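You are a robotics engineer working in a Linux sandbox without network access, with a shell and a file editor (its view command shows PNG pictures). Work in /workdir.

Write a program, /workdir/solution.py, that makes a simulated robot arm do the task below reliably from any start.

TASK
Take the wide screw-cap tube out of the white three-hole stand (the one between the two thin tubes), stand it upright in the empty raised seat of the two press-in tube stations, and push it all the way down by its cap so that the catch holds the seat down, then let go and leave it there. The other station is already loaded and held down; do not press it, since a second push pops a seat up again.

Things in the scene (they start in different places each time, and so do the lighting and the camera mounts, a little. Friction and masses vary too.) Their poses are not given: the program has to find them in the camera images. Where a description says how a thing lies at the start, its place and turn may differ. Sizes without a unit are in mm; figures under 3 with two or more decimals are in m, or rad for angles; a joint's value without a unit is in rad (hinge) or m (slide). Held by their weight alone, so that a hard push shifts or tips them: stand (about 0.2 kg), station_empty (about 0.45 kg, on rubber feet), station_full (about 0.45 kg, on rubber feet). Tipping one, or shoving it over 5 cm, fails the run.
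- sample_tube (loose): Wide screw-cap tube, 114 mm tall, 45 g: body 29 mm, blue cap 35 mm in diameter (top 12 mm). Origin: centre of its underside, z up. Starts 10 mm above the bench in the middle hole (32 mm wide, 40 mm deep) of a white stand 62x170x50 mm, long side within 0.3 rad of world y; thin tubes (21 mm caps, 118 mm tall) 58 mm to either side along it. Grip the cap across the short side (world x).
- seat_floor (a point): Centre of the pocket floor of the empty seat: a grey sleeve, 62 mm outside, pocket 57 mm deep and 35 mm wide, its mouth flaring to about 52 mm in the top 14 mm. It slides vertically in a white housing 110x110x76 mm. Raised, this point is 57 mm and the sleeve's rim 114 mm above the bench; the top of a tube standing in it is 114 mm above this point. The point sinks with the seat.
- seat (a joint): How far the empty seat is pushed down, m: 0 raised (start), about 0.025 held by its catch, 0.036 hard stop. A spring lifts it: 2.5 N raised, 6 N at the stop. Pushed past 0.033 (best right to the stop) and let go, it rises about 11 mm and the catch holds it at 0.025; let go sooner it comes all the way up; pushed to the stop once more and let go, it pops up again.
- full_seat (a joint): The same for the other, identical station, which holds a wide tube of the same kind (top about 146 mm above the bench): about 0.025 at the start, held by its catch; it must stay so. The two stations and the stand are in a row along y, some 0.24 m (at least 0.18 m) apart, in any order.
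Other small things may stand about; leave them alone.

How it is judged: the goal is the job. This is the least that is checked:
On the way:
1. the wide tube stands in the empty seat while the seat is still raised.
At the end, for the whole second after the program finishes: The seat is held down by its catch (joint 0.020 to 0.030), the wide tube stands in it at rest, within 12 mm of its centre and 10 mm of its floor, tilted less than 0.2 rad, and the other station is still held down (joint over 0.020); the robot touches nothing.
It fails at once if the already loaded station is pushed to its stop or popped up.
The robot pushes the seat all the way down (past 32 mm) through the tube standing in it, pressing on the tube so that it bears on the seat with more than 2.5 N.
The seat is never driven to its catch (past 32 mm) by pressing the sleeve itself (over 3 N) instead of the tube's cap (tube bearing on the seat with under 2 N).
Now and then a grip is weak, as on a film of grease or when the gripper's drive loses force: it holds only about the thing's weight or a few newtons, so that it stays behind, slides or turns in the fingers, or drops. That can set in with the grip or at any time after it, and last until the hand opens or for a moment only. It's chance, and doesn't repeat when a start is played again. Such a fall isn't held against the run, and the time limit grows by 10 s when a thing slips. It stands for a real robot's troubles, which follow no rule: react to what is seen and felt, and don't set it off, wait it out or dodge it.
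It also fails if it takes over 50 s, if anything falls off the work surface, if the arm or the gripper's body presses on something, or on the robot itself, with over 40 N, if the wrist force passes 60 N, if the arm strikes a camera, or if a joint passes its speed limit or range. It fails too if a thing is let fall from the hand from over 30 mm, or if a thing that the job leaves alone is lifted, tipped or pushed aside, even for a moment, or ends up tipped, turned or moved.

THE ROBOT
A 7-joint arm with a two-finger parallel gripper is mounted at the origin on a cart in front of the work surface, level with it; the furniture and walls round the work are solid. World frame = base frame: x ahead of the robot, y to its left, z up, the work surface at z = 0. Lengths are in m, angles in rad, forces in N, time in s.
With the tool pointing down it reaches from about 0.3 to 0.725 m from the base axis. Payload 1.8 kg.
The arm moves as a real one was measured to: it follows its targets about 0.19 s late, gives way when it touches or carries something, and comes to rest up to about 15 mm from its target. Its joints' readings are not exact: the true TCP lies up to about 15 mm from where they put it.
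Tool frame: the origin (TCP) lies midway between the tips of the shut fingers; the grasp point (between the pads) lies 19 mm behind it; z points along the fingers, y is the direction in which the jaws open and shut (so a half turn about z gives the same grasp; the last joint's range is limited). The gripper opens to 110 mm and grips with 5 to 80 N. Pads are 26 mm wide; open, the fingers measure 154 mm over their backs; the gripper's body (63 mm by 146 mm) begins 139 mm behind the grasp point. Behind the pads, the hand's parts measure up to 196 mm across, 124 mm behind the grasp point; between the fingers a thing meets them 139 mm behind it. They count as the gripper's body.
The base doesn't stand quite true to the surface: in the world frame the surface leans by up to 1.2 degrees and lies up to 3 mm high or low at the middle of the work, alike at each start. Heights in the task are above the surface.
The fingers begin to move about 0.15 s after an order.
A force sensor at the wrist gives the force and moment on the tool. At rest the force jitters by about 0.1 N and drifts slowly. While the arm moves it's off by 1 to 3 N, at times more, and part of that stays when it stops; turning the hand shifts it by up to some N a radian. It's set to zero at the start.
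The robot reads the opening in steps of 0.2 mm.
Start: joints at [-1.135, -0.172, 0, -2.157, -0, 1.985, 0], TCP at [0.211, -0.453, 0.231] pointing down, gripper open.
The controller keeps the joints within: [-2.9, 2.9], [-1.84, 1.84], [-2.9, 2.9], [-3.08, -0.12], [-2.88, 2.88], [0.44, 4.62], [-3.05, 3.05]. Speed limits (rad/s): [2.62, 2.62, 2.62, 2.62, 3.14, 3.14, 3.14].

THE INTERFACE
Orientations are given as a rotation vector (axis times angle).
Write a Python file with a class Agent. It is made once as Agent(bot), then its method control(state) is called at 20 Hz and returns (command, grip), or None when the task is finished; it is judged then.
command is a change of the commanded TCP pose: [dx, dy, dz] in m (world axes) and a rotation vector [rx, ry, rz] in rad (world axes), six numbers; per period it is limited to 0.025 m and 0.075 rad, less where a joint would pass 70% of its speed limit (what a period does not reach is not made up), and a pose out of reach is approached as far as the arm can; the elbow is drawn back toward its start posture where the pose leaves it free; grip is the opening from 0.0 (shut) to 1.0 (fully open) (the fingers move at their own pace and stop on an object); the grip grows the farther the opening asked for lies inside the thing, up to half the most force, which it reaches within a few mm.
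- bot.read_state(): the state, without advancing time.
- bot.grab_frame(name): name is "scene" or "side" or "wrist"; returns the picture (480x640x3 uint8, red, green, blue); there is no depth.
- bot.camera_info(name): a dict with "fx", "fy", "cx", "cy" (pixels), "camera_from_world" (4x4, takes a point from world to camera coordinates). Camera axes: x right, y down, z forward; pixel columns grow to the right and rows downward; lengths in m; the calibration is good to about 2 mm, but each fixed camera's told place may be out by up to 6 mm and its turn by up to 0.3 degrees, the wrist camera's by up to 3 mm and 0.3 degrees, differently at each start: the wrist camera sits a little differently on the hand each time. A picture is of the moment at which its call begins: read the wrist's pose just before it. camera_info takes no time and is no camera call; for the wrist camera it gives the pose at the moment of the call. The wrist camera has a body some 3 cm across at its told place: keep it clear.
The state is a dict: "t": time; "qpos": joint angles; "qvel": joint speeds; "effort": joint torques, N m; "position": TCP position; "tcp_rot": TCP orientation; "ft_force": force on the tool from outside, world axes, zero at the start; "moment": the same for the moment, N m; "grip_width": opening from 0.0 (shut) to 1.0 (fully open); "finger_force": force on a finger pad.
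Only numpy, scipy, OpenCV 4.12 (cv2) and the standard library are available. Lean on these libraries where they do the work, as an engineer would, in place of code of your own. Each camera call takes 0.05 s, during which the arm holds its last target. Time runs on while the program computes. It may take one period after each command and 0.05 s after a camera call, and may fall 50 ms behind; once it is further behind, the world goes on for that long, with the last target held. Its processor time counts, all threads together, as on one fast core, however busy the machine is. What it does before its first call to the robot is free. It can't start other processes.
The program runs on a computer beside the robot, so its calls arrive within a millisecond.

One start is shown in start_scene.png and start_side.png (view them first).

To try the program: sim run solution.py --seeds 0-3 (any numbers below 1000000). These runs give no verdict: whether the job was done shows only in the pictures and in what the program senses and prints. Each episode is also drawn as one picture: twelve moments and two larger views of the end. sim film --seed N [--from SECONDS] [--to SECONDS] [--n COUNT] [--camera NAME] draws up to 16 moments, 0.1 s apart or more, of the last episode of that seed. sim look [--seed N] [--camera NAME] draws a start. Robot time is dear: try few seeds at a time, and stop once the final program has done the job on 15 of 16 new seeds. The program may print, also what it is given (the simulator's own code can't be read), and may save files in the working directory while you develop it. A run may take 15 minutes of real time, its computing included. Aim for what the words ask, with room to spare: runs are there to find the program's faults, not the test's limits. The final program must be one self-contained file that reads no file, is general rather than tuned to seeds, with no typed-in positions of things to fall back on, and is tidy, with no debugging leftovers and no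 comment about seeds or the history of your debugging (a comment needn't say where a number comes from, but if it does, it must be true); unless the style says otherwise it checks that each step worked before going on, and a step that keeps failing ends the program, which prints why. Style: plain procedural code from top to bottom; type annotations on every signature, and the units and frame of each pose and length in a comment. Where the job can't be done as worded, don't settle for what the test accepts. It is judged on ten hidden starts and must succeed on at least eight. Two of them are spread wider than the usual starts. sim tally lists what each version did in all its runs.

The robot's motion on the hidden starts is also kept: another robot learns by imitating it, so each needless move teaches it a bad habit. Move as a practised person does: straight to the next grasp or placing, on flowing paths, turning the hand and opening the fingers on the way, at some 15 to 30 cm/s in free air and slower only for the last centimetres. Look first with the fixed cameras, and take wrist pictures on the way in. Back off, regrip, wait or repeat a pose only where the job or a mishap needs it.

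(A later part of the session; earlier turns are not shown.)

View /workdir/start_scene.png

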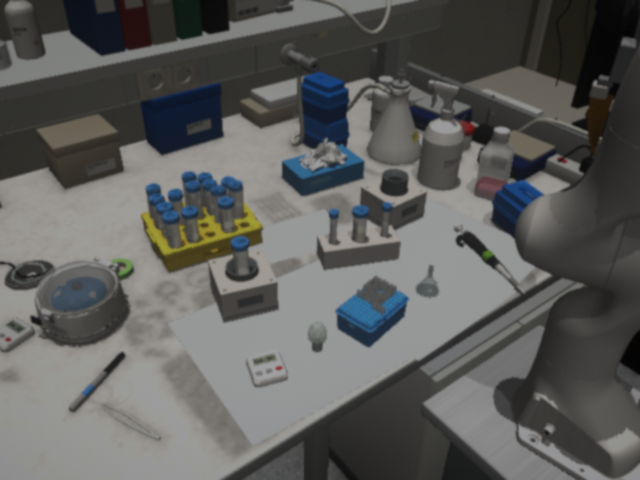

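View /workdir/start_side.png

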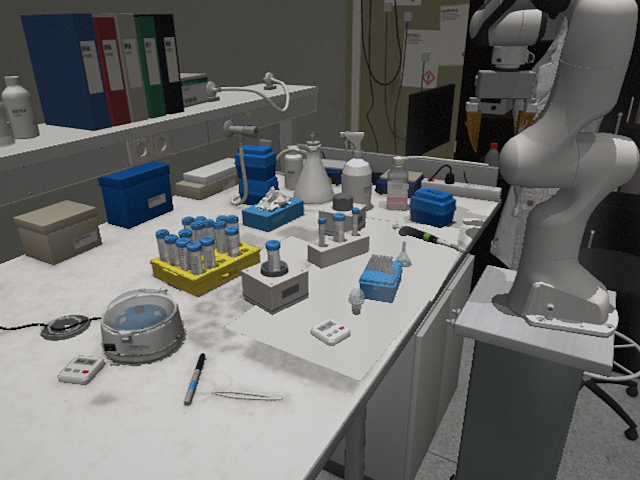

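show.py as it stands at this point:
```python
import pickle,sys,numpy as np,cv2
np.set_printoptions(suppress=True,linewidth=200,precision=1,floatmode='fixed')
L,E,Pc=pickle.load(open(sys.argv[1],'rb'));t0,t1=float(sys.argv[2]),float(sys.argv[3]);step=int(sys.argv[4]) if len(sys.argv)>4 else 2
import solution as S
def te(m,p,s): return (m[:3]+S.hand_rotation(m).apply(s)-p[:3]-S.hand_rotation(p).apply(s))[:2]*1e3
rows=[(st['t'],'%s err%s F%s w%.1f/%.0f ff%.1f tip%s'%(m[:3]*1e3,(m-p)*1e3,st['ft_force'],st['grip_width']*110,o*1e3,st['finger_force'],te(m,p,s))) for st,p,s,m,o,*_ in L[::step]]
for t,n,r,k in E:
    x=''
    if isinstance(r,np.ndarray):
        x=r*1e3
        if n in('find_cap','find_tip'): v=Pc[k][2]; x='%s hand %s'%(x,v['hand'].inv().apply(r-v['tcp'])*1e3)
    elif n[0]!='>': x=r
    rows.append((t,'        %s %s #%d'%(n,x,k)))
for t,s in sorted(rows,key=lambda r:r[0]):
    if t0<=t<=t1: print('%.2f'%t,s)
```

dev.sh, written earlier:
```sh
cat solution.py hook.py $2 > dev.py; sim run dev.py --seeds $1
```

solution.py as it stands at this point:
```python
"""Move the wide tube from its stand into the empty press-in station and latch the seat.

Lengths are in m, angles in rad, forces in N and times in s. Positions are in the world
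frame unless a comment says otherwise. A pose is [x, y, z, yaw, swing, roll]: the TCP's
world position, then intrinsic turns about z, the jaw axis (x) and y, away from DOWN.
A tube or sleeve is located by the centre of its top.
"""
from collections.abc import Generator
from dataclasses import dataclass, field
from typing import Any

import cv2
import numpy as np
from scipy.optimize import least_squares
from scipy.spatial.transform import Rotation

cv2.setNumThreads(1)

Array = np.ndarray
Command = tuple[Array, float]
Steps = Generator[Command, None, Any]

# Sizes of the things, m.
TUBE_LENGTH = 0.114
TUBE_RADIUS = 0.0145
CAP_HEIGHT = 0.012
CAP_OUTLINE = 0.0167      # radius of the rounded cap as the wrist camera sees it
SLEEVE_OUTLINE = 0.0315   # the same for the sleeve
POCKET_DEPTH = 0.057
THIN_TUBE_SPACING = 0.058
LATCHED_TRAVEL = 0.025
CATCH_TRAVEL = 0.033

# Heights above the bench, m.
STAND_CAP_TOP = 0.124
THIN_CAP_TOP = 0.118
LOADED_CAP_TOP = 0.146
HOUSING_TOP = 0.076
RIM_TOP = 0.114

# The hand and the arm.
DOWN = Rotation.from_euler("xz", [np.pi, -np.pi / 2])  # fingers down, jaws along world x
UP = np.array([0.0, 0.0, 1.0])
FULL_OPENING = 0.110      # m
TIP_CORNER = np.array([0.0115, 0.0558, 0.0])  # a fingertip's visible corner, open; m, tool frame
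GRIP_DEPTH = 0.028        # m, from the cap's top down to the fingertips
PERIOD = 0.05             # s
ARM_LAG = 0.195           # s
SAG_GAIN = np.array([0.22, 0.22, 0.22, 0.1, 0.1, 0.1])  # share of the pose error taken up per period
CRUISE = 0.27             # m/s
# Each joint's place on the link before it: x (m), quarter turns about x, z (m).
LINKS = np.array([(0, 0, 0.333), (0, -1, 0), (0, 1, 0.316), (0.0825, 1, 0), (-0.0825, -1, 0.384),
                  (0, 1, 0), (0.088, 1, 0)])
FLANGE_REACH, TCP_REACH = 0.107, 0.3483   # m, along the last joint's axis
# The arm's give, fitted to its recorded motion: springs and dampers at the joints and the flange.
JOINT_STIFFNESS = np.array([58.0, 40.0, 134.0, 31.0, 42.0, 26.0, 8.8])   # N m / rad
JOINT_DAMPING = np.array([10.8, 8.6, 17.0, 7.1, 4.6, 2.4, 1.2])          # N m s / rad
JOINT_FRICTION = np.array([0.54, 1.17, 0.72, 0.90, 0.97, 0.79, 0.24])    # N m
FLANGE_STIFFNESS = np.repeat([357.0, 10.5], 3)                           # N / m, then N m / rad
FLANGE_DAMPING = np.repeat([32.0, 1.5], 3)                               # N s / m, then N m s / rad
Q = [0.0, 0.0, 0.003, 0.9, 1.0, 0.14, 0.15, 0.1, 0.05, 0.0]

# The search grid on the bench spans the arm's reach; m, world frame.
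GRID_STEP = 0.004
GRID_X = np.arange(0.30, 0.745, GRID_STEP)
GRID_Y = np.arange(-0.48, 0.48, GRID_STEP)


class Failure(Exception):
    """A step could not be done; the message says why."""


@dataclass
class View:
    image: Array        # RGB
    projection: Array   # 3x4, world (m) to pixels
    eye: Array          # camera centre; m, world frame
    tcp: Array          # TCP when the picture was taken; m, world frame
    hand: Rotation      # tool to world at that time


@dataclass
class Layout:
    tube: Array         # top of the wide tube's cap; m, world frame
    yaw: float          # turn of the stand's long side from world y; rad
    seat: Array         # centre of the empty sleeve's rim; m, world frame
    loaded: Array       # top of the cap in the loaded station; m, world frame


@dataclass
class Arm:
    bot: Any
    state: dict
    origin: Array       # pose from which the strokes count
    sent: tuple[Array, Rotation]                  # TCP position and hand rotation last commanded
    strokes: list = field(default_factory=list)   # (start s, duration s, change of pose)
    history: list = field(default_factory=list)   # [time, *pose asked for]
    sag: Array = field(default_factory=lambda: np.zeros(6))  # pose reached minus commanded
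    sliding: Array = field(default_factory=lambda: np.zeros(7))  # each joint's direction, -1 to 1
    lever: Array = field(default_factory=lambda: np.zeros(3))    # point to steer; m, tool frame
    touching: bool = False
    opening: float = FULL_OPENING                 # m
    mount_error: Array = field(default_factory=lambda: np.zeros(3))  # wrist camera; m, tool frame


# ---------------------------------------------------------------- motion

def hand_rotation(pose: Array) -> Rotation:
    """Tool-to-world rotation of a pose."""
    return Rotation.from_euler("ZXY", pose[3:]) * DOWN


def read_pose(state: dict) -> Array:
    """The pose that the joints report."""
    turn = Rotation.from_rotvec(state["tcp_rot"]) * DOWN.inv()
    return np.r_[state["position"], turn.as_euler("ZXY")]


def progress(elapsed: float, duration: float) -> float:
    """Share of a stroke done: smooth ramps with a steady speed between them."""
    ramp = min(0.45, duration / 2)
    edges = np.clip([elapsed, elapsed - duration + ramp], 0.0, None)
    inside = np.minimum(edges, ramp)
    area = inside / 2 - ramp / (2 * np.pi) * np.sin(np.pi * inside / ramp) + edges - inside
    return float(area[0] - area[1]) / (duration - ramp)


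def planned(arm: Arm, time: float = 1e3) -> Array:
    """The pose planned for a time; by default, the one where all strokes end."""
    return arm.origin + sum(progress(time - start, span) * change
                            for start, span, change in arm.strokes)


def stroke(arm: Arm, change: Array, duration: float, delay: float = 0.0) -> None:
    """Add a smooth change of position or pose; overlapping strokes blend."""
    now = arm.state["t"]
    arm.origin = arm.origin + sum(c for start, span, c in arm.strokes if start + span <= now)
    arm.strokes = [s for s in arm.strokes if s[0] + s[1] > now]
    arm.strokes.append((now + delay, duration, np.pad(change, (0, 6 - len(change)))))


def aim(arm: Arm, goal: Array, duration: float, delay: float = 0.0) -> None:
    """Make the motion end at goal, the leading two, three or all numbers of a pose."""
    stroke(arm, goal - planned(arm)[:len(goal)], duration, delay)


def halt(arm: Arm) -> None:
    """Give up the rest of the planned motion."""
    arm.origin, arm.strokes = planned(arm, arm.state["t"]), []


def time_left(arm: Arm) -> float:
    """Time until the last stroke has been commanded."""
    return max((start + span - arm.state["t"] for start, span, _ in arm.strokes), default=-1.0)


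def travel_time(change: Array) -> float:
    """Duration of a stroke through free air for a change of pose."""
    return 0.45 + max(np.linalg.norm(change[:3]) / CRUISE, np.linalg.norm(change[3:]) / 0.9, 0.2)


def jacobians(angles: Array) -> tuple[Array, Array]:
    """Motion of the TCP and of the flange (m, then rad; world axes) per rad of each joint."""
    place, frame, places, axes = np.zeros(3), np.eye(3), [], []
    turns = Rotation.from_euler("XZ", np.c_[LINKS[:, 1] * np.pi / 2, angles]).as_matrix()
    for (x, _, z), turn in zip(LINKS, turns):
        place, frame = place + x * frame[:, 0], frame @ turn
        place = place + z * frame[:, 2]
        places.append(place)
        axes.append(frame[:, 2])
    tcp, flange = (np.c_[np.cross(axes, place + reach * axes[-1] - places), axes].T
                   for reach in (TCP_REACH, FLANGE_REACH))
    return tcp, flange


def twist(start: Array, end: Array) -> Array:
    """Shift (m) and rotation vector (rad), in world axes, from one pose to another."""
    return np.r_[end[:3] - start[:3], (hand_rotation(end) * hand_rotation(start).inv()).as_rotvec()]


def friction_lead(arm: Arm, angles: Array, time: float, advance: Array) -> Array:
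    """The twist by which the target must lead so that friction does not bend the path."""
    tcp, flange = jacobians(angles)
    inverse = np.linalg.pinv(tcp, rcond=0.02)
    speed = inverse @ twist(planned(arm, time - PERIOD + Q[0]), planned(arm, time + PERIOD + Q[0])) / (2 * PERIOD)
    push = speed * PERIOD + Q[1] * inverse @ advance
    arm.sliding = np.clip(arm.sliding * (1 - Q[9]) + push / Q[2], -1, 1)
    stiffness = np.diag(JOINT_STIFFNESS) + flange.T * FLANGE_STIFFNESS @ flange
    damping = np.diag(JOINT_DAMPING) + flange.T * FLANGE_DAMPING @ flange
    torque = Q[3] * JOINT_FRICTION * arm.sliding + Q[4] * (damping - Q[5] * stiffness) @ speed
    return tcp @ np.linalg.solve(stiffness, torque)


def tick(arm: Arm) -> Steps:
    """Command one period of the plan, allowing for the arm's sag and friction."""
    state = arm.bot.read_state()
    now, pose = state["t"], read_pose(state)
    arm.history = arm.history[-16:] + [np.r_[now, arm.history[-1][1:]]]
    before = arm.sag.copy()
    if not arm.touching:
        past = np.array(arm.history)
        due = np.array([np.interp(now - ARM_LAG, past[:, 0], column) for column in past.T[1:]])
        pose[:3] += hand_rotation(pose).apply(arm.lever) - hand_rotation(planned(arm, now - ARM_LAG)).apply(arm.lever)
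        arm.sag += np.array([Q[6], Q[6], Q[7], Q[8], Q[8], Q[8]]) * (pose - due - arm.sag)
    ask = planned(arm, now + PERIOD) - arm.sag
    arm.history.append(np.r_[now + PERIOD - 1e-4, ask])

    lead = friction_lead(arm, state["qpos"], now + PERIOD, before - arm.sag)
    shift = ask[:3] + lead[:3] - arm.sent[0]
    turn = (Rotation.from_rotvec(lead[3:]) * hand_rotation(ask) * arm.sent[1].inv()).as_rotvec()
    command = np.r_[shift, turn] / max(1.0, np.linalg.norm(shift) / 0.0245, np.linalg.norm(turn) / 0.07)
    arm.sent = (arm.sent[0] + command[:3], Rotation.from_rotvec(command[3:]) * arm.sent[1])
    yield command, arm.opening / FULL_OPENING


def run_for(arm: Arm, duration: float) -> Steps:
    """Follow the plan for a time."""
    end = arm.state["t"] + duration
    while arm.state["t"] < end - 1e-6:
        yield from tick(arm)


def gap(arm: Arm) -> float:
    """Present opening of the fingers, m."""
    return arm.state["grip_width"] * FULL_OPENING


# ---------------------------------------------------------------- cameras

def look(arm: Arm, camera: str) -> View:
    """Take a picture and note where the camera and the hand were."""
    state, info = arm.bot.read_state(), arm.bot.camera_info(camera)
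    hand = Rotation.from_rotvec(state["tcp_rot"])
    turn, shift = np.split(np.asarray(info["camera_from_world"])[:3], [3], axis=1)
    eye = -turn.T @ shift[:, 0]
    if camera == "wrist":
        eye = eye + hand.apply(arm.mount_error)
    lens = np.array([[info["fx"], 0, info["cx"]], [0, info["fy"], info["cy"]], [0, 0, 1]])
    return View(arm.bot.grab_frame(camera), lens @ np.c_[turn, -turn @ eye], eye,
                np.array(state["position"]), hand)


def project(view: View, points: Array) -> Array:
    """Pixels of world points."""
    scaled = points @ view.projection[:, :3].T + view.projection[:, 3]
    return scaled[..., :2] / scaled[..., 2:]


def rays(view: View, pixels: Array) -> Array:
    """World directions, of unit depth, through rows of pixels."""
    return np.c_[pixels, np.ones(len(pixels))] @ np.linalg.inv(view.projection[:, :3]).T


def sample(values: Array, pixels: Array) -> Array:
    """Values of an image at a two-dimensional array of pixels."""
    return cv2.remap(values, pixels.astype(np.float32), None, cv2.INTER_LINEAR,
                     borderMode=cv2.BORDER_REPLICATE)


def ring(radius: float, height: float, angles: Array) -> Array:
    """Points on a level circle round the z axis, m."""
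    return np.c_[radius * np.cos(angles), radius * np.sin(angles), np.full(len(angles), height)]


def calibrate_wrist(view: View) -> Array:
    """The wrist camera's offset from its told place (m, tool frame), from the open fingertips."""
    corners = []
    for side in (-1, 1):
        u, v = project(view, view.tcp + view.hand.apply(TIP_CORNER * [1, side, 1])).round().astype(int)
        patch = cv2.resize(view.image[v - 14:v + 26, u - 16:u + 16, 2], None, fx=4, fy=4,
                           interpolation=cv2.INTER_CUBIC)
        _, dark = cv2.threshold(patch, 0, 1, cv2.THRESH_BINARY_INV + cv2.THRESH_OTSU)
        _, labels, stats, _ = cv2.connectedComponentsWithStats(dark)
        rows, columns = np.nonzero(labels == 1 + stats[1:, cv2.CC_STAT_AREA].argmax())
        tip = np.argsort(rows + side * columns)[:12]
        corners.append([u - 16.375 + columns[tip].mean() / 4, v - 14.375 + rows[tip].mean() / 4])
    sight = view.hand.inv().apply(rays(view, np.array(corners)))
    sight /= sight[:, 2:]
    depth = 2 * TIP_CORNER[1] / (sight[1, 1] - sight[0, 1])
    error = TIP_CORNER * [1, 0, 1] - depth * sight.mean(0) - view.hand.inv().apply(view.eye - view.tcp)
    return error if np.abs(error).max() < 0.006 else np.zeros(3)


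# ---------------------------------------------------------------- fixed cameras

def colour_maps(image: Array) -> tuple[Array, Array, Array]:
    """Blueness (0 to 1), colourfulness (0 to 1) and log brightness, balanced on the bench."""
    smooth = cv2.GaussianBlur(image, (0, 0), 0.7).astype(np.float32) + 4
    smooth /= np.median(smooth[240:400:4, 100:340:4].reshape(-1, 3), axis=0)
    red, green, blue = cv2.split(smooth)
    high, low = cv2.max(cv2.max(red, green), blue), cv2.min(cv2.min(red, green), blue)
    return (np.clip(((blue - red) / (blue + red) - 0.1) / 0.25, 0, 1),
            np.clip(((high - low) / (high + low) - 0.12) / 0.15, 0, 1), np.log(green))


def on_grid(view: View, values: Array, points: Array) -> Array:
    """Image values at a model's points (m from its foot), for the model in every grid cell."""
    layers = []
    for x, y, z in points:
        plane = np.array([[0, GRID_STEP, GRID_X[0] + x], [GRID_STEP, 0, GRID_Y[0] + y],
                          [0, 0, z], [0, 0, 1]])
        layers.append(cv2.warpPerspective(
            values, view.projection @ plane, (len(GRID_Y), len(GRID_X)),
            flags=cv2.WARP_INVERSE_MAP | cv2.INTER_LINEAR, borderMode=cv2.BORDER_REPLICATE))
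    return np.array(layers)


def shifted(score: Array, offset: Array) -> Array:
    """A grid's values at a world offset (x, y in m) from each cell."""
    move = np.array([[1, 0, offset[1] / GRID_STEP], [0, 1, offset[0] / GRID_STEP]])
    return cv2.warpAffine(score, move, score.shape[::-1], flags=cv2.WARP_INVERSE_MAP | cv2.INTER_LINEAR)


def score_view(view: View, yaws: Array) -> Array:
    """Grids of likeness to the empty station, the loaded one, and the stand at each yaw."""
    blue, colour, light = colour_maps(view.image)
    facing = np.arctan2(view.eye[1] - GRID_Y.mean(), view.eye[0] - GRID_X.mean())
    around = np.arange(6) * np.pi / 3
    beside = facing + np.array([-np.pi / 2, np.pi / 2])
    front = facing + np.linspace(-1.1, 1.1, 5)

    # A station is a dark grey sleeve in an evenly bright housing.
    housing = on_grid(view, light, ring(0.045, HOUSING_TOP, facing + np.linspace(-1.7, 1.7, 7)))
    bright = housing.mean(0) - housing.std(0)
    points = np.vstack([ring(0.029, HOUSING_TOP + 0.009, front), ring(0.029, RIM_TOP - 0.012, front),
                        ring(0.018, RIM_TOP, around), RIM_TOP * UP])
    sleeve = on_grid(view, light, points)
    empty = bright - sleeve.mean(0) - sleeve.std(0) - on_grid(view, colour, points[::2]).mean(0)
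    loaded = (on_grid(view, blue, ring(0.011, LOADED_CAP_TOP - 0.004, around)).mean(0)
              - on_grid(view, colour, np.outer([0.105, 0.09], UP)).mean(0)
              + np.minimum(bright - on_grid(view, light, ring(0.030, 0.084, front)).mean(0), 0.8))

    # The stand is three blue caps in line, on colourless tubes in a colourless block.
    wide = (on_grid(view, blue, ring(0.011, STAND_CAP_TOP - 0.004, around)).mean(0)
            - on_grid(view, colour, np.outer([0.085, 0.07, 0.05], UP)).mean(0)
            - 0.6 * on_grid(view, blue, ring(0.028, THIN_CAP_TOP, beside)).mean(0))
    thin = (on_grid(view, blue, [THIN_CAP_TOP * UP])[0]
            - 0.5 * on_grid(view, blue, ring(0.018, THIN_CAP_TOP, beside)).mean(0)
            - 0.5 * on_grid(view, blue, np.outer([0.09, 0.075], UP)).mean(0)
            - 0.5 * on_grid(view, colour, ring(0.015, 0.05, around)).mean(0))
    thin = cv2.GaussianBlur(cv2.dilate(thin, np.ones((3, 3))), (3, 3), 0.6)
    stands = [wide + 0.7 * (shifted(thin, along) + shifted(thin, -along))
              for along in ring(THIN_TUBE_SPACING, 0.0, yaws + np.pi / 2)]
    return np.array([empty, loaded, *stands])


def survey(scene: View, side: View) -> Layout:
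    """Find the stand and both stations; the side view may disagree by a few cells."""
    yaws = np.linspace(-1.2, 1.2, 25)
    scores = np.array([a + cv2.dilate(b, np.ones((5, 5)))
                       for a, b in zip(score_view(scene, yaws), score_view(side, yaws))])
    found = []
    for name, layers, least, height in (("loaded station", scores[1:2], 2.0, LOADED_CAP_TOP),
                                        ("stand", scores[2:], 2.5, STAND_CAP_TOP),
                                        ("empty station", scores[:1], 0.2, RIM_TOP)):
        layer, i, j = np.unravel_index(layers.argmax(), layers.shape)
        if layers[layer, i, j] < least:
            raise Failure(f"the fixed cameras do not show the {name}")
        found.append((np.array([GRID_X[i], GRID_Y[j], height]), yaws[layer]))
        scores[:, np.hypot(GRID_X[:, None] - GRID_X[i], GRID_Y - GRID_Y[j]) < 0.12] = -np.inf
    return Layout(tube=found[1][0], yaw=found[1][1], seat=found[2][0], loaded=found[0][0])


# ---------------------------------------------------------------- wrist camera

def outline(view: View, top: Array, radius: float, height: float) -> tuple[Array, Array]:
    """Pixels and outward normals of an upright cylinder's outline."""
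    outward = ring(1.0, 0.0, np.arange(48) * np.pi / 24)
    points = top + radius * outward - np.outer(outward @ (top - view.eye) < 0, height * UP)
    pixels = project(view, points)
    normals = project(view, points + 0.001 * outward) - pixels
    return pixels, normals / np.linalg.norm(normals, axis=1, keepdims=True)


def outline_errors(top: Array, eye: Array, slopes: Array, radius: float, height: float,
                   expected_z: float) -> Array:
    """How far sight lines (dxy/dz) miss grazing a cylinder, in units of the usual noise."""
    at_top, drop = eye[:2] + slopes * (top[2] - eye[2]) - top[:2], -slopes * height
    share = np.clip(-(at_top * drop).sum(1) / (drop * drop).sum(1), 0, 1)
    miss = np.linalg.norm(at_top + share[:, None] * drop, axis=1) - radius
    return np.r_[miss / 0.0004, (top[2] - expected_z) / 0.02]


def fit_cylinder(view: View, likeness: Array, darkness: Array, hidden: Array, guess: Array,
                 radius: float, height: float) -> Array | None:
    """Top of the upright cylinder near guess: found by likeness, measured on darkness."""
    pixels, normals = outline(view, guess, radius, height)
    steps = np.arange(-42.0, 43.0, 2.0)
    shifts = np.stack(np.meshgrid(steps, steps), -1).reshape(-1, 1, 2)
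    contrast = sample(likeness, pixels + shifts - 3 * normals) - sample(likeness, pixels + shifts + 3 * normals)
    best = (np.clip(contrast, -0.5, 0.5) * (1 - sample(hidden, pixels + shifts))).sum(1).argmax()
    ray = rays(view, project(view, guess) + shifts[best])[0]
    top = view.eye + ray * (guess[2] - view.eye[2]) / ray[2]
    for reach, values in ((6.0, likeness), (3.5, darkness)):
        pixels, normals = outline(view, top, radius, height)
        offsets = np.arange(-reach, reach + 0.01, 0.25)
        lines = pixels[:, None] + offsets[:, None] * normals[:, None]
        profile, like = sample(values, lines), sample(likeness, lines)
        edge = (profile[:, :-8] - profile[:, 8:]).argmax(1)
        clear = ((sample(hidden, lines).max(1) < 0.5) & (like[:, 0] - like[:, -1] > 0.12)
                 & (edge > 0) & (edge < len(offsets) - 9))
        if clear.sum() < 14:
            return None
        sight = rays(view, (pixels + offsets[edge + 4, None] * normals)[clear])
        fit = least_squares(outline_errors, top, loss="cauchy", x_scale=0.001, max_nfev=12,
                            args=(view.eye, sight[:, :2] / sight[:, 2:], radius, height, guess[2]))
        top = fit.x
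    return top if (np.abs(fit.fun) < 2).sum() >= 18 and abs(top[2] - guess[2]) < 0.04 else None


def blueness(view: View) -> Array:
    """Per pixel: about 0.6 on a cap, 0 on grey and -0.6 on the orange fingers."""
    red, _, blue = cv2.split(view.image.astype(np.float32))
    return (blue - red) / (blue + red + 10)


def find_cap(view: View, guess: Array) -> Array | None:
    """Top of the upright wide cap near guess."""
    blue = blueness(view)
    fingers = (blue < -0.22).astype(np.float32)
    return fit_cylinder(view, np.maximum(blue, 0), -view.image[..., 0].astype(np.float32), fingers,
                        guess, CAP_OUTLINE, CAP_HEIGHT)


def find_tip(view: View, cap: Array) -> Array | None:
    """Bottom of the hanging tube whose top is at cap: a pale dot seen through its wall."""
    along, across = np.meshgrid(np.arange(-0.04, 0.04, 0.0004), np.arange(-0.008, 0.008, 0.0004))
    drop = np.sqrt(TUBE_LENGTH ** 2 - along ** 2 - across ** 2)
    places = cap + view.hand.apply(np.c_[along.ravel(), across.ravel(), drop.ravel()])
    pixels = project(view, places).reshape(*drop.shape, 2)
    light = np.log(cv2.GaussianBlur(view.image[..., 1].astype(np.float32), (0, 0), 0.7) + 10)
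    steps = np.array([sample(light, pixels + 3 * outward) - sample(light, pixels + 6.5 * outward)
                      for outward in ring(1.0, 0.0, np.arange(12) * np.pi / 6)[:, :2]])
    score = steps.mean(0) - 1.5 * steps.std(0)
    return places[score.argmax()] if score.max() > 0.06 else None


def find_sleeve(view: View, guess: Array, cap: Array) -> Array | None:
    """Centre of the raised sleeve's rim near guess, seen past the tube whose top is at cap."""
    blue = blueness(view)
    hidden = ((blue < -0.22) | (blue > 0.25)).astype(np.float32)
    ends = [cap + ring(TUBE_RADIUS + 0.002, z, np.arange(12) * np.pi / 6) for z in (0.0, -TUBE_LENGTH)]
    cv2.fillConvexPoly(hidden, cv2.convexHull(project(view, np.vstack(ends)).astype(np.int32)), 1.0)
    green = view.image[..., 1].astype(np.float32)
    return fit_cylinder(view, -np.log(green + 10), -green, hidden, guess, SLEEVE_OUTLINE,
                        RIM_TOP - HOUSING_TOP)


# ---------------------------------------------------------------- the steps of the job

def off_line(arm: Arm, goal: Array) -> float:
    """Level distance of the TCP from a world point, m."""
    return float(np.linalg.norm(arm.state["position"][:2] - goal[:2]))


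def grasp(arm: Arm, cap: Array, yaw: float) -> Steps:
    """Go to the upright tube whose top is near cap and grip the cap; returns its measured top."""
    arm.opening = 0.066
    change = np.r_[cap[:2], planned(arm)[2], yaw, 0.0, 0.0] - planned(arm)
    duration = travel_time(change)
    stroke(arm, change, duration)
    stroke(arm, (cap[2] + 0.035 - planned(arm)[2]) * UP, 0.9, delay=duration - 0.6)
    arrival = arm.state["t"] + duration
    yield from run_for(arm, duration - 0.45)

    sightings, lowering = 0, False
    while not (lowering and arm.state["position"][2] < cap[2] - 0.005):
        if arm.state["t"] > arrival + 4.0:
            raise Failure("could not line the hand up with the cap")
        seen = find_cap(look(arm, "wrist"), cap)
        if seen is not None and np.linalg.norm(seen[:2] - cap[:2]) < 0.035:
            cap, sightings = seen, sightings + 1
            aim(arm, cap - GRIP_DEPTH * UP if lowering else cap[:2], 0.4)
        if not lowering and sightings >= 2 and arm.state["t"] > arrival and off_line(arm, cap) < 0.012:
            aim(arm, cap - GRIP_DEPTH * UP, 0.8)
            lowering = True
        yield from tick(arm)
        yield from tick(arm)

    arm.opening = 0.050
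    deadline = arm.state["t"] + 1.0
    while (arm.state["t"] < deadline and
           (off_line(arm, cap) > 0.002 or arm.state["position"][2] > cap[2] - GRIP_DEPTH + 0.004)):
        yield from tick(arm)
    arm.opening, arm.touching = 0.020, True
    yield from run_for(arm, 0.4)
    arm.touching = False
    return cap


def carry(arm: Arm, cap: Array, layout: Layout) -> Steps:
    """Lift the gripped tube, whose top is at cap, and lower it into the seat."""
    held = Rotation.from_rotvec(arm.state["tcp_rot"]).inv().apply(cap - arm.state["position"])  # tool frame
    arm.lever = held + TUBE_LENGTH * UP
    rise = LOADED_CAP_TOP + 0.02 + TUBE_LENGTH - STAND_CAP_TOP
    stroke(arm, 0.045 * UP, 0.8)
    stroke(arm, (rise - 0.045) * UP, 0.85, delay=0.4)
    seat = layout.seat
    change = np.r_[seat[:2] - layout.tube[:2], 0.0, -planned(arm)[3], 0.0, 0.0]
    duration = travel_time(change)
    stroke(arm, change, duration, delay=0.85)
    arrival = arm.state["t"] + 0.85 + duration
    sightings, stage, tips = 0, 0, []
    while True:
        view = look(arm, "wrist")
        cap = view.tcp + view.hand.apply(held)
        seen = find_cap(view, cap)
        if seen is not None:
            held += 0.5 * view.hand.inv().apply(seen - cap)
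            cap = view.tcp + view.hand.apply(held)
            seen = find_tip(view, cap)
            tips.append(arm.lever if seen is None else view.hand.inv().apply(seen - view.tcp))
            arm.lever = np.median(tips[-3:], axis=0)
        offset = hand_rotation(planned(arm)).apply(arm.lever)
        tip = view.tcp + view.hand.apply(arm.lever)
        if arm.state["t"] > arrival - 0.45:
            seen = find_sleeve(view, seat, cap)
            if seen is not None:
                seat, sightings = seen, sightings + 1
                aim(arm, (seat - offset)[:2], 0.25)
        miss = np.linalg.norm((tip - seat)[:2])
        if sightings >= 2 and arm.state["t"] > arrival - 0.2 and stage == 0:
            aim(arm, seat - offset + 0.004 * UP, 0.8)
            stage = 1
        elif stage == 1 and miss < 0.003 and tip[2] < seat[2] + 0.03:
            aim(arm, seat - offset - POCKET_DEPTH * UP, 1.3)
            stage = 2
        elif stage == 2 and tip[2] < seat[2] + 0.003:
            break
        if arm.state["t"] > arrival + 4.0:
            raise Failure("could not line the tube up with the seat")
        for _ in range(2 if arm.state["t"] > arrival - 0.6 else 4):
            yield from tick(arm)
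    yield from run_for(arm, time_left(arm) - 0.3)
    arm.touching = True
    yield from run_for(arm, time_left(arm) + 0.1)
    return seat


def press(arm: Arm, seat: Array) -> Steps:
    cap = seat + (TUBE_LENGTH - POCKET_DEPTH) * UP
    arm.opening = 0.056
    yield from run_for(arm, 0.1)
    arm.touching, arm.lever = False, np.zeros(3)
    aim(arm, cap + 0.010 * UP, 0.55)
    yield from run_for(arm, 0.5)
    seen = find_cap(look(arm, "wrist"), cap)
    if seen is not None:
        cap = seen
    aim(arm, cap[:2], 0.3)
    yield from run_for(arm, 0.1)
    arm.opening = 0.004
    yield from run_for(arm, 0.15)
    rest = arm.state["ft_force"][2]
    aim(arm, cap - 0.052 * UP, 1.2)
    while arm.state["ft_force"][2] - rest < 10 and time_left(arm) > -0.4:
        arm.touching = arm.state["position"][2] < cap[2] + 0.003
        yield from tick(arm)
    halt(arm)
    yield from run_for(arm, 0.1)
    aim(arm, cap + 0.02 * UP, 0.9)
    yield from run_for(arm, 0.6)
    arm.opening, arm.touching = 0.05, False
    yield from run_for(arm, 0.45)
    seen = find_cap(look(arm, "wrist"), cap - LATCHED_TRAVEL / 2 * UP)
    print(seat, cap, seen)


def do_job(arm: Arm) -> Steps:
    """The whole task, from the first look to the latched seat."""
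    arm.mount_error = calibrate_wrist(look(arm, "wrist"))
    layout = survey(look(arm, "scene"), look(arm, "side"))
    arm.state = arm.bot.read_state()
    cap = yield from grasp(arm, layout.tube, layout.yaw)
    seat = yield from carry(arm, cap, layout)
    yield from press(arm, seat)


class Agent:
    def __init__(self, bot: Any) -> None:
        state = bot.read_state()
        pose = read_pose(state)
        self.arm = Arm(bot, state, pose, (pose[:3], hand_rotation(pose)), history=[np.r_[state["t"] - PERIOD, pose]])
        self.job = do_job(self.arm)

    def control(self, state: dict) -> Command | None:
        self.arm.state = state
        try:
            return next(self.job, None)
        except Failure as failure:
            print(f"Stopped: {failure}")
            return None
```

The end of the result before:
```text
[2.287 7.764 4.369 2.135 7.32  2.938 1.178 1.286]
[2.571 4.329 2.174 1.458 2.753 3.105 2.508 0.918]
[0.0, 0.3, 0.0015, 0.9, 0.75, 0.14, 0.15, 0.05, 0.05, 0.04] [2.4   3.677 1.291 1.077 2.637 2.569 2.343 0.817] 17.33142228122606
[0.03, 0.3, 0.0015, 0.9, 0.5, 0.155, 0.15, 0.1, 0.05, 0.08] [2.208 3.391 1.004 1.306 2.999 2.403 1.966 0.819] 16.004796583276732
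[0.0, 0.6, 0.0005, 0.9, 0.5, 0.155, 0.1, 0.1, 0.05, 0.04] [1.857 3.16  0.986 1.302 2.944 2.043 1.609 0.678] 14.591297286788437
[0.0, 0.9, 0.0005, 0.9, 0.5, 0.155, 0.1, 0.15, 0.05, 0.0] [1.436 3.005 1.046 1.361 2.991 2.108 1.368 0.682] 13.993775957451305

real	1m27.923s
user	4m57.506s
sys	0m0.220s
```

```bash
cd /workdir; cp solution.py tunable.py; python3 - <<'E'
s=open('solution.py').read()
def rep(a,b):
    global s
    assert s.count(a)==1,a
    s=s.replace(a,b)
rep("Q = [0.0, 0.0, 0.003, 0.9, 1.0, 0.14, 0.15, 0.1, 0.05, 0.0]\n","")
rep("[0.22, 0.22, 0.22, 0.1, 0.1, 0.1]","[0.1, 0.1, 0.12, 0.05, 0.05, 0.05]")
rep("np.array([Q[6], Q[6], Q[7], Q[8], Q[8], Q[8]])","SAG_GAIN")
rep(" + Q[0]), planned(arm, time + PERIOD + Q[0]))","), planned(arm, time + PERIOD))")
rep("""    push = speed * PERIOD + Q[1] * inverse @ advance
    arm.sliding = np.clip(arm.sliding * (1 - Q[9]) + push / Q[2], -1, 1)""","""    arm.sliding = np.clip(arm.sliding + (speed * PERIOD + 0.6 * inverse @ advance) / 0.001, -1, 1)""")
rep("Q[3] * JOINT_FRICTION * arm.sliding + Q[4] * (damping - Q[5] * stiffness)","0.9 * JOINT_FRICTION * arm.sliding + 0.5 * (damping - 0.155 * stiffness)")
a=s.index('def off_line(');b=s.index('class Agent')
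s=s[:a]+'''def apart(a: Array, b: Array) -> float:
    """Level distance between two world points, m."""
    return float(np.linalg.norm(a[:2] - b[:2]))


def grasp(arm: Arm, cap: Array, yaw: float) -> Steps:
    """Grip the cap of the upright tube whose top is near cap; returns that top as measured."""
    arm.opening = 0.066
    change = np.r_[cap[:2], planned(arm)[2], yaw, 0.0, 0.0] - planned(arm)
    duration = travel_time(change)
    stroke(arm, change, duration)
    stroke(arm, (cap[2] + 0.025 - planned(arm)[2]) * UP, 1.15, delay=duration - 0.55)
    arrival = arm.state["t"] + duration
    yield from run_for(arm, duration - 0.35)

    sightings, lowering = 0, False
    while not (lowering and arm.state["position"][2] < cap[2] + 0.008):
        if arm.state["t"] > arrival + 4.0:
            raise Failure("could not line the hand up with the cap")
        seen = find_cap(look(arm, "wrist"), cap)
        if seen is not None and apart(seen, cap) < 0.035:
            cap, sightings = seen, sightings + 1
            aim(arm, cap - GRIP_DEPTH * UP if lowering else cap[:2], 0.4)
        if (not lowering and sightings >= 2 and arm.state["t"] > arrival + 0.1
                and apart(arm.state["position"], cap) < 0.015):
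            aim(arm, cap - GRIP_DEPTH * UP, 0.85)
            lowering = True
        yield from run_for(arm, 3 * PERIOD)

    arm.opening = 0.050
    while time_left(arm) > -0.8 and (apart(arm.state["position"], cap) > 0.003
                                     or arm.state["position"][2] > cap[2] - GRIP_DEPTH + 0.006):
        yield from tick(arm)
    arm.opening, arm.touching = 0.018, True
    yield from run_for(arm, 0.3)
    arm.touching = False
    return cap


def carry(arm: Arm, cap: Array, layout: Layout) -> Steps:
    """Lift the gripped tube, whose top is at cap, and lower it into the seat."""
    held = Rotation.from_rotvec(arm.state["tcp_rot"]).inv().apply(cap - arm.state["position"])  # tool frame
    arm.lever = held + TUBE_LENGTH * UP
    rise = LOADED_CAP_TOP + 0.02 + TUBE_LENGTH - STAND_CAP_TOP
    stroke(arm, 0.045 * UP, 0.8)
    stroke(arm, (rise - 0.045) * UP, 0.85, delay=0.4)
    seat = layout.seat
    change = np.r_[seat[:2] - layout.tube[:2], 0.0, -planned(arm)[3], 0.0, 0.0]
    duration = travel_time(change)
    stroke(arm, change, duration, delay=0.85)
    arrival = arm.state["t"] + 0.85 + duration
    sightings, stage, tips = 0, 0, []
    while True:
        for _ in range(2 if arm.state["t"] > arrival - 0.6 else 4):
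            yield from tick(arm)
        if gap(arm) < 0.024:
            raise Failure("lost")
        view = look(arm, "wrist")
        cap = view.tcp + view.hand.apply(held)
        seen = find_cap(view, cap)
        if seen is not None:
            held += 0.5 * view.hand.inv().apply(seen - cap)
            cap = view.tcp + view.hand.apply(held)
            seen = find_tip(view, cap)
            tips.append(arm.lever if seen is None else view.hand.inv().apply(seen - view.tcp))
            arm.lever = np.median(tips[-3:], axis=0)
        offset = hand_rotation(planned(arm)).apply(arm.lever)
        tip = view.tcp + view.hand.apply(arm.lever)
        if arm.state["t"] > arrival - 0.55:
            seen = find_sleeve(view, seat, cap)
            if seen is not None:
                seat, sightings = seen, sightings + 1
                aim(arm, (seat - offset)[:2], 0.3)
        miss = apart(tip, seat)
        if sightings >= 2 and arm.state["t"] > arrival - 0.2 and stage == 0:
            aim(arm, seat - offset + 0.002 * UP, 1.15)
            stage = 1
        elif stage == 1 and miss < 0.004 and time_left(arm) < 0.5:
            aim(arm, seat - offset - POCKET_DEPTH * UP, 1.3)
            stage = 2
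        elif stage == 2 and tip[2] < seat[2] + 0.003:
            break
        if arm.state["t"] > arrival + 4.0:
            raise Failure("could not line the tube up with the seat")
    yield from run_for(arm, time_left(arm) - 0.2)
    arm.touching = True
    yield from run_for(arm, time_left(arm) + 0.1)
    return seat


def press(arm: Arm, seat: Array) -> Steps:
    cap = seat + (TUBE_LENGTH - POCKET_DEPTH) * UP
    arm.opening = 0.056
    yield from run_for(arm, 0.1)
    arm.touching, arm.lever = False, np.zeros(3)
    aim(arm, cap + 0.010 * UP, 0.55)
    yield from run_for(arm, 0.5)
    seen = find_cap(look(arm, "wrist"), cap)
    if seen is not None:
        cap = seen
    aim(arm, cap[:2], 0.3)
    yield from run_for(arm, 0.1)
    arm.opening = 0.004
    yield from run_for(arm, 0.1)
    rest = arm.state["ft_force"][2]
    aim(arm, cap - 0.050 * UP, 1.3)
    while arm.state["ft_force"][2] - rest < 10 and time_left(arm) > -0.4:
        arm.touching = arm.state["position"][2] < cap[2] + 0.003
        yield from tick(arm)
    halt(arm)
    yield from run_for(arm, 0.1)
    aim(arm, cap + 0.02 * UP, 0.9)
    yield from run_for(arm, 0.6)
    arm.opening, arm.touching = 0.05, False
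    yield from run_for(arm, 0.45)
    seen = find_cap(look(arm, "wrist"), cap - LATCHED_TRAVEL / 2 * UP)
    print(seat, cap, seen)


def do_job(arm: Arm) -> Steps:
    """The whole task, from the first look to the latched seat."""
    arm.mount_error = calibrate_wrist(look(arm, "wrist"))
    layout = survey(look(arm, "scene"), look(arm, "side"))
    arm.state = arm.bot.read_state()
    cap = yield from grasp(arm, layout.tube, layout.yaw)
    seat = yield from carry(arm, cap, layout)
    yield from press(arm, seat)


'''+s[b:]
rep('''    end = arm.state["t"] + duration
    while arm.state["t"] < end - 1e-6:''','''    end = arm.state["t"] + duration
    while arm.state["t"] < end - 1e-3:''')
open('solution.py','w').write(s)
E
sh dev.sh 0; python3 show.py $(ls -t runs/*|head -1) 2.3 50 | grep -v find_tip
```

```text
seed 0: ran (12.88 s, 0.23 s of it while the program computed)
  peaks (forces smoothed over 0.04 s; joint_speed as a share of its limit): {'wrist_N': 13.92, 'joint_speed': 0.32}
  printed:
    [ 0.44211102 -0.16946148  0.1136928 ] [ 0.44254561 -0.16803834  0.17313548] [ 0.44347887 -0.17050615  0.14884749]
    runs/340709536.pkl t=11.5 [(0.0, 'do_job'), (0.2, 'grasp'), (4.2, 'carry'), (8.3, 'press')]
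seed 0 drawn, picture: /workdir/pics/film_22_0.png
1 run
2.32 [469.4 -79.1 229.7] err[-3.7  3.5 -0.5 -2.3 13.0  6.9] F[-0.4  2.0  2.3] w65.9/66 ff0.0 tip[-3.7  3.5]
2.42 [485.1 -58.7 230.2] err[-3.6  1.8 -0.0 -0.6  7.8  6.8] F[0.7 0.4 0.2] w65.9/66 ff0.0 tip[-3.6  1.8]
2.52 [500.9 -41.2 230.6] err[-3.4 -2.7  0.4  1.7 -6.7  4.4] F[-0.8 -0.9 -0.5] w65.9/66 ff0.0 tip[-3.4 -2.7]
2.62         find_cap [573.0  23.6 118.7] hand [-67.6 -52.5 111.0] #3
2.67 [524.8 -10.9 230.1] err[ -3.0  -5.4   0.6   4.5 -13.7  -0.1] F[ 1.1  0.9 -0.2] w65.9/66 ff0.0 tip[-3.0 -5.4]
2.77         find_cap [573.9  21.6 121.7] hand [-33.3 -35.7 106.8] #4
2.82 [545.2  16.1 224.9] err[ -3.4  -7.2   2.3  11.2 -13.0  -2.5] F[1.1 1.5 0.4] w65.9/66 ff0.0 tip[-3.4 -7.2]
2.92         find_cap [574.6  20.7 123.5] hand [ -5.0 -23.2  98.0] #5
2.97 [562.2  29.4 211.6] err[ -3.2   0.0   3.8  11.3 -10.6  -4.7] F[1.9 2.1 1.4] w65.9/66 ff0.0 tip[-3.2  0.0]
3.07         find_cap [575.1  20.9 124.3] hand [  4.4 -11.1  80.5] #6
3.12 [571.0  24.5 190.4] err[-2.5  2.0  0.0  2.1 -6.9  1.1] F[ 1.3  0.0 -1.3] w65.9/66 ff0.0 tip[-2.5  2.0]
3.22         find_cap [575.1  21.9 123.4] hand [-0.9 -2.6 60.4] #7
3.27 [576.1  18.2 171.3] err[ 1.8 -2.9 -1.6 -3.5 -1.6  6.5] F[ 1.2 -1.1  0.4] w65.9/66 ff0.0 tip[ 1.8 -2.9]
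3.37         find_cap [575.1  22.5 123.1] hand [-4.3  2.7 42.2] #8
3.42 [578.0  17.7 153.2] err[ 3.1 -3.1 -0.1 -4.6 -0.1  7.0] F[-0.8 -0.9  0.3] w65.9/66 ff0.0 tip[ 3.1 -3.1]
3.52         find_cap [575.2  23.1 123.3] hand [-3.6  3.7 23.8] #9
3.57 [577.7  20.3 134.0] err[ 2.6 -1.1  2.3 -3.6 -0.9  5.8] F[ 0.5 -1.7 -0.5] w65.9/66 ff0.0 tip[ 2.6 -1.1]
3.67 [576.9  22.2 121.1] err[ 1.8  0.2  3.1 -2.7 -1.2  6.1] F[-0.2 -0.2 -0.3] w65.9/50 ff0.0 tip[1.8 0.2]
3.77 [576.2  23.3 108.4] err[ 1.1  0.8  1.8 -2.2 -0.8  5.8] F[ 0.6 -0.7 -0.1] w65.9/50 ff0.0 tip[1.1 0.8]
3.87 [575.4  24.0  98.3] err[ 0.2  1.1 -0.7 -1.7  0.1  7.4] F[ 0.8  0.0 -1.3] w52.7/18 ff0.0 tip[0.2 1.1]
3.97 [575.0  24.0  92.6] err[-0.2  0.9 -3.1 -1.8  0.2  8.4] F[-0.1 -0.1 -1.2] w50.3/18 ff0.0 tip[-0.2  0.9]
4.07 [575.3  23.2  91.2] err[ 0.1  0.1 -4.1 -2.3 -1.8  7.1] F[ 0.3 -0.0  0.7] w41.0/18 ff0.0 tip[0.1 0.1]
4.17 [575.8  22.8  91.0] err[ 0.6 -0.3 -4.3 -1.8 -4.1  4.9] F[-0.4  0.2  2.4] w30.5/18 ff40.0 tip[ 0.2 -0.5]
4.17         >carry  #9
4.27 [575.8  22.8  91.0] err[ 0.7 -0.4 -4.3 -0.6 -7.0  3.8] F[0.0 0.2 1.4] w30.5/18 ff40.0 tip[ 0.2 -0.8]
4.37 [575.8  23.1  91.4] err[ 0.7 -0.1 -3.9 -2.5 -7.1  3.5] F[-0.1 -0.0 -1.6] w30.5/18 ff40.0 tip[ 0.2 -0.5]
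4.42         find_cap [576.6  25.6 123.0] hand [ -2.4   0.2 -31.6] #10
4.52 [576.0  24.4  95.3] err[ 0.9  1.2 -2.0 -4.5 -0.6  5.1] F[ 0.5 -0.2 -1.2] w30.5/18 ff40.0 tip[0.5 1.3]
4.62 [576.0  24.0 100.8] err[ 0.9  0.8 -2.3 -4.8  1.1  6.4] F[ 0.1 -0.5 -1.4] w30.5/18 ff40.0 tip[0.4 1.1]
4.67         find_cap [576.8  26.4 132.1] hand [ -2.6   0.2 -31.3] #11
4.77 [576.7  22.7 115.2] err[ 1.6 -0.5 -3.2 -5.1  1.3  5.1] F[-0.5 -1.7 -0.8] w30.5/18 ff40.0 tip[ 1.2 -0.3]
4.87 [576.7  22.3 127.7] err[ 1.5 -0.8 -2.6 -5.0  0.6  5.1] F[ 0.8 -1.0 -1.2] w30.5/18 ff40.0 tip[ 1.1 -0.7]
4.92         find_cap [577.4  24.7 159.0] hand [ -2.5   0.2 -31.4] #12
5.02 [577.0  22.1 152.6] err[ 1.9 -1.0 -2.6 -4.7 -0.5  2.8] F[ 1.4 -1.1 -1.7] w30.5/18 ff40.0 tip[ 1.6 -1.0]
5.12 [576.3  22.2 173.7] err[ 1.1 -1.0 -4.2 -4.7 -2.1  4.5] F[-1.2 -0.2 -2.6] w30.5/18 ff40.0 tip[ 0.7 -1.0]
5.17         find_cap [576.9  24.6 205.5] hand [ -2.4   0.3 -31.8] #13
5.27 [576.6  21.8 213.3] err[ 1.6 -1.2 -2.8 -4.2 -2.4 -0.8] F[ 2.4 -1.7  0.4] w30.5/18 ff40.0 tip[ 1.6 -1.4]
5.37 [572.5  18.6 235.0] err[-0.5 -1.3 -1.4 -0.2 -3.5 -3.9] F[0.3 0.9 0.9] w30.5/18 ff40.0 tip[-0.3 -1.7]
5.42         find_cap [573.0  21.4 266.1] hand [ -2.7   0.2 -31.1] #14
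5.52 [566.8   4.4 256.0] err[  5.1   2.1   5.7  -1.7   0.4 -22.5] F[ 0.3 -0.2  2.8] w30.5/18 ff40.0 tip[6.9 1.6]
5.62 [558.2 -12.4 259.6] err[  9.5   5.3   8.3   0.6   0.3 -25.0] F[0.3 2.2 0.7] w30.5/18 ff40.0 tip[11.5  4.9]
5.67         find_cap [558.0  -9.8 291.1] hand [ -2.5   0.0 -31.5] #15
5.77 [535.5 -48.2 256.1] err[  8.7   3.5   4.8  -7.5  -1.9 -11.1] F[ 1.8 -1.6  0.0] w30.5/18 ff40.0 tip[9.5 3.1]
5.87 [518.9 -72.5 253.4] err[ 6.7  1.8  2.1 -6.3 -2.1 -2.0] F[ 1.3 -1.8 -0.6] w30.5/18 ff40.0 tip[6.9 1.6]
5.92         find_cap [519.1 -69.7 284.2] hand [ -2.8   0.1 -30.8] #16
5.92         find_sleeve [ 444.5 -173.1  113.8] #16
6.02 [ 492.8 -109.4  251.6] err[  2.6  -1.0   0.4 -11.7   1.4   5.6] F[ 0.1 -0.3  0.1] w30.5/18 ff40.0 tip[ 2.1 -0.8]
6.07         find_cap [ 492.9 -106.5  282.3] hand [ -2.9   0.3 -30.6] #17
6.07         find_sleeve [ 443.6 -172.1  113.4] #17
6.17 [ 469.2 -139.7  252.2] err[  6.8   6.0   0.9 -15.4   9.1   4.8] F[-0.7 -1.2  0.4] w30.5/18 ff40.0 tip[6.5 6.8]
6.22         find_cap [ 469.3 -137.2  283.3] hand [ -2.8   0.2 -31.1] #18
6.22         find_sleeve [ 442.3 -172.4  116.7] #18
6.32 [ 449.1 -165.4  253.2] err[  5.3   6.7   1.9 -25.4  10.7   2.1] F[-2.3 -2.8  0.8] w30.5/18 ff40.0 tip[5.2 7.6]
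6.37         find_cap [ 448.9 -162.8  283.9] hand [ -2.9   0.3 -30.6] #19
6.37         find_sleeve [ 441.2 -171.9  115.5] #19
6.47 [ 439.5 -173.5  253.2] err[ -2.9  -1.1   2.2 -11.3  12.9   0.4] F[-1.2 -1.3 -0.3] w30.5/18 ff40.0 tip[-3.0 -0.1]
6.52         find_cap [ 439.4 -171.1  284.1] hand [ -2.8   0.2 -30.9] #20
6.52         find_sleeve [ 441.1 -171.4  113.8] #20
6.62 [ 438.2 -172.4  249.6] err[-3.2 -0.5  2.4 -5.7 12.6 -0.6] F[-0.1  0.3 -0.1] w30.5/18 ff40.0 tip[-3.1  0.5]
6.67         find_cap [ 438.0 -169.9  280.3] hand [ -2.9   0.2 -30.7] #21
6.67         find_sleeve [ 441.1 -171.6  114.9] #21
6.77 [ 438.1 -171.7  240.7] err[-3.2 -0.2  2.2 -3.8 12.4 -0.4] F[-0.3 -0.3 -0.9] w30.5/18 ff40.0 tip[-3.2  0.8]
6.82         find_cap [ 438.0 -169.1  271.4] hand [ -3.0   0.2 -30.6] #22
6.82         find_sleeve [ 441.0 -171.6  117.4] #22
6.92 [ 438.7 -171.2  229.1] err[-2.7  0.4  1.1 -2.7 12.3  1.0] F[-1.0  0.3  0.4] w30.5/18 ff40.0 tip[-2.8  1.4]
6.97         find_cap [ 438.5 -168.7  259.8] hand [ -2.9   0.2 -30.7] #23
6.97         find_sleeve [ 441.4 -171.0  116.4] #23
7.07 [ 439.2 -171.3  217.4] err[-2.0  0.4  0.1 -2.4 12.3  2.1] F[-0.4 -0.1 -0.3] w30.5/18 ff40.0 tip[-2.2  1.4]
7.12         find_cap [ 439.1 -168.7  248.1] hand [ -3.0   0.2 -30.7] #24
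7.12         find_sleeve [ 441.5 -170.4  115.5] #24
7.22 [ 439.7 -171.2  207.1] err[-1.9 -0.1 -0.2 -2.0 12.0  2.5] F[-0.0  0.8 -1.0] w30.5/18 ff40.0 tip[-2.1  0.9]
7.27         find_cap [ 439.6 -168.7  238.0] hand [ -2.8   0.2 -30.8] #25
7.27         find_sleeve [ 441.9 -170.1  115.1] #25
7.42 [ 440.3 -170.3  196.5] err[-1.5  0.2  1.2  0.2 11.2  2.7] F[-0.5  0.1 -0.2] w30.5/18 ff40.0 tip[-1.7  1.2]
7.47         find_cap [ 440.2 -167.7  227.2] hand [ -3.0   0.2 -30.6] #26
7.52         find_sleeve [ 442.1 -169.5  113.7] #26
7.62 [ 441.0 -169.7  185.4] err[-1.1  0.5  3.2  1.9  9.7  1.0] F[ 0.2  0.2 -0.9] w30.5/18 ff40.0 tip[-1.2  1.3]
7.72 [ 441.6 -169.6  178.6] err[-0.6  0.4  3.4  2.6  8.6 -1.0] F[ 0.1  0.5 -0.7] w30.5/18 ff40.0 tip[-0.5  1.1]
7.82 [ 441.8 -169.3  170.1] err[-0.5  0.4  1.8  3.4  8.1 -1.1] F[ 0.6  0.5 -0.9] w30.5/18 ff40.0 tip[-0.4  1.1]
7.92 [ 441.6 -169.1  161.7] err[-0.7  0.5  0.3  3.8  8.2  0.0] F[0.1 1.7 0.1] w30.5/18 ff40.0 tip[-0.7  1.2]
8.02 [ 441.6 -169.1  154.1] err[-0.7  0.5 -0.4  3.6  8.1  0.5] F[-0.2 -0.5 -1.0] w30.5/18 ff40.0 tip[-0.8  1.1]
8.12 [ 441.6 -169.1  147.7] err[-0.7  0.5 -0.8  3.6  8.1  1.0] F[-0.2  0.3 -0.6] w30.5/18 ff40.0 tip[-0.8  1.1]
8.22 [ 441.6 -169.2  143.2] err[-0.7  0.4 -1.4  3.6  8.1  1.6] F[-0.4  0.2 -0.6] w30.5/18 ff40.0 tip[-0.9  1.1]
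8.32 [ 441.6 -169.2  141.0] err[-0.7  0.4 -1.9  3.4  8.2  1.9] F[-0.3 -0.2  0.7] w30.5/56 ff40.0 tip[-0.9  1.1]
8.32         >press  #26
8.42 [ 441.8 -169.3  140.9] err[-0.5  0.3 -1.7  3.5  8.0  1.3] F[-0.5 -0.1  1.1] w30.5/56 ff40.0 tip[-0.5  0.3]
8.52 [ 441.9 -169.2  140.9] err[-0.5  0.4 -1.7  3.6  7.9  1.3] F[-0.2 -0.0  0.3] w39.6/56 ff0.0 tip[-0.5  0.4]
8.62 [ 442.1 -169.2  141.3] err[-0.2  0.4 -1.3  3.9  7.6  0.6] F[ 0.0 -0.8 -0.7] w53.9/56 ff0.0 tip[-0.2  0.4]
8.72 [ 442.8 -169.1  144.3] err[ 0.5  0.5  0.1  4.7  7.1 -0.6] F[ 0.3 -0.3 -0.1] w55.7/56 ff0.0 tip[0.5 0.5]
8.82 [ 443.1 -168.8  151.5] err[ 0.8  0.8 -0.9  6.3  6.9  0.3] F[ 0.1  0.5 -2.1] w55.9/56 ff0.0 tip[0.8 0.8]
8.92 [ 443.2 -169.6  163.1] err[ 1.0 -0.1 -2.6  7.3  3.3  1.5] F[-0.3 -0.1  0.6] w56.0/56 ff0.0 tip[ 1.0 -0.1]
8.97         find_cap [ 442.5 -168.0  173.1] hand [ -1.6   0.6 -10.0] #27
9.07 [ 443.4 -171.2  180.5] err[ 1.3 -1.7  1.0  6.5 -5.5 -1.6] F[-0.6 -0.9  1.3] w56.0/4 ff0.0 tip[ 1.3 -1.7]
9.17 [ 442.9 -171.0  185.9] err[ 0.8 -1.6  5.2  5.2 -9.1 -3.9] F[-0.0 -0.1  0.2] w56.0/4 ff0.0 tip[ 0.8 -1.6]
9.27 [ 443.2 -169.8  186.9] err[  0.9  -1.1   6.2   4.8 -10.8  -4.3] F[ 1.0 -0.2  0.7] w30.2/4 ff0.0 tip[ 0.9 -1.1]
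9.37 [ 442.4 -168.2  185.0] err[ -0.1  -0.1   4.4   4.4 -10.6  -1.4] F[0.4 0.4 0.1] w7.5/4 ff0.0 tip[-0.1 -0.1]
9.47 [ 441.9 -167.4  181.4] err[-0.7  0.6  1.6  4.1 -9.8  1.5] F[ 0.3 -0.5  0.2] w4.4/4 ff0.0 tip[-0.7  0.6]
9.57 [ 441.8 -167.4  176.7] err[-0.7  0.6 -0.1  3.8 -9.1  3.0] F[ 0.4 -0.4  0.2] w4.1/4 ff0.0 tip[-0.7  0.6]
9.67 [ 442.3 -167.5  171.6] err[-0.3  0.5 -0.1  3.8 -9.1  3.1] F[ 0.1 -1.0  2.3] w4.0/4 ff0.8 tip[-0.3  0.5]
9.77 [ 443.0 -167.8  166.5] err[ 0.5  0.3  1.4  3.7 -9.4  1.8] F[-0.3  0.3  2.4] w4.0/4 ff1.2 tip[0.5 0.3]
9.87 [ 443.6 -168.0  161.3] err[ 1.0  0.1  2.9  3.7 -9.9  0.3] F[-0.5 -0.0  3.1] w4.0/4 ff1.6 tip[1.0 0.1]
9.97 [ 444.1 -168.1  156.1] err[  1.6  -0.1   4.5   3.6 -10.5  -1.5] F[-1.6  0.2  3.5] w4.0/4 ff2.1 tip[ 1.6 -0.1]
10.07 [ 444.7 -168.2  150.9] err[  2.2  -0.2   6.1   3.5 -11.2  -3.6] F[-0.2  1.0  4.5] w4.0/4 ff2.6 tip[ 2.2 -0.2]
10.17 [ 445.4 -168.4  145.9] err[  2.8  -0.4   7.8   3.5 -12.0  -5.8] F[-0.3  1.1  4.6] w4.0/4 ff2.3 tip[ 2.8 -0.4]
10.27 [ 445.5 -168.5  140.2] err[  3.0  -0.4   8.7   3.4 -12.1  -6.6] F[-1.1 -0.3  4.5] w4.0/4 ff2.6 tip[ 3.0 -0.4]
10.37 [ 447.8 -169.2  138.5] err[  5.3  -1.2  15.1   3.5 -14.4 -13.0] F[ 0.3 -0.7 10.1] w4.0/4 ff4.5 tip[ 5.3 -1.2]
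10.47 [ 448.8 -169.6  138.6] err[  6.2  -1.5  15.2   3.4 -15.4 -15.7] F[-0.8  1.2 10.5] w4.0/4 ff5.3 tip[ 6.2 -1.5]
10.57 [ 448.8 -169.6  138.6] err[  6.3  -1.6  15.2   3.4 -15.5 -16.0] F[-1.0  1.0 10.4] w4.0/4 ff5.2 tip[ 6.3 -1.6]
10.67 [ 448.6 -169.5  138.9] err[  6.0  -1.5  15.4   3.3 -15.4 -15.6] F[-0.0  0.4  7.4] w4.0/4 ff3.5 tip[ 6.0 -1.5]
10.77 [ 447.6 -169.2  139.1] err[  5.1  -1.1  13.5   3.3 -14.4 -13.3] F[-0.7  0.0  4.9] w4.0/4 ff2.3 tip[ 5.1 -1.1]
10.87 [ 445.7 -168.5  140.8] err[  3.2  -0.5   8.5   3.3 -12.4  -7.3] F[-1.1 -0.3  3.1] w4.0/4 ff2.0 tip[ 3.2 -0.5]
10.97 [ 444.5 -168.1  147.6] err[  2.0  -0.1   3.5   3.2 -10.6  -2.0] F[0.6 0.3 0.3] w4.0/4 ff0.8 tip[ 2.0 -0.1]
11.07 [ 443.8 -168.0  158.4] err[ 1.2  0.1 -0.7  2.9 -9.3  1.9] F[ 0.8 -0.1 -1.3] w4.0/50 ff0.0 tip[1.2 0.1]
11.17 [ 443.4 -168.0  171.0] err[ 0.9  0.1 -2.8  2.5 -8.9  3.5] F[-1.3  0.7 -0.8] w4.0/50 ff0.0 tip[0.9 0.1]
11.27 [ 443.4 -168.0  183.2] err[ 0.8  0.0 -1.9  2.2 -9.5  2.4] F[-0.5 -0.2  1.1] w29.9/50 ff0.0 tip[0.8 0.0]
11.37 [ 443.2 -168.1  192.2] err[  0.7  -0.0   0.9   1.9 -10.5   0.1] F[-0.2 -0.5  0.6] w47.5/50 ff0.0 tip[ 0.7 -0.0]
11.47 [ 442.8 -168.0  196.3] err[  0.3   0.1   3.2   1.8 -10.9  -1.2] F[ 0.1 -0.2 -0.2] w49.7/50 ff0.0 tip[0.3 0.1]
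11.52         find_cap [ 443.5 -170.5  148.8] hand [ 2.0 -0.6 47.5] #28
```

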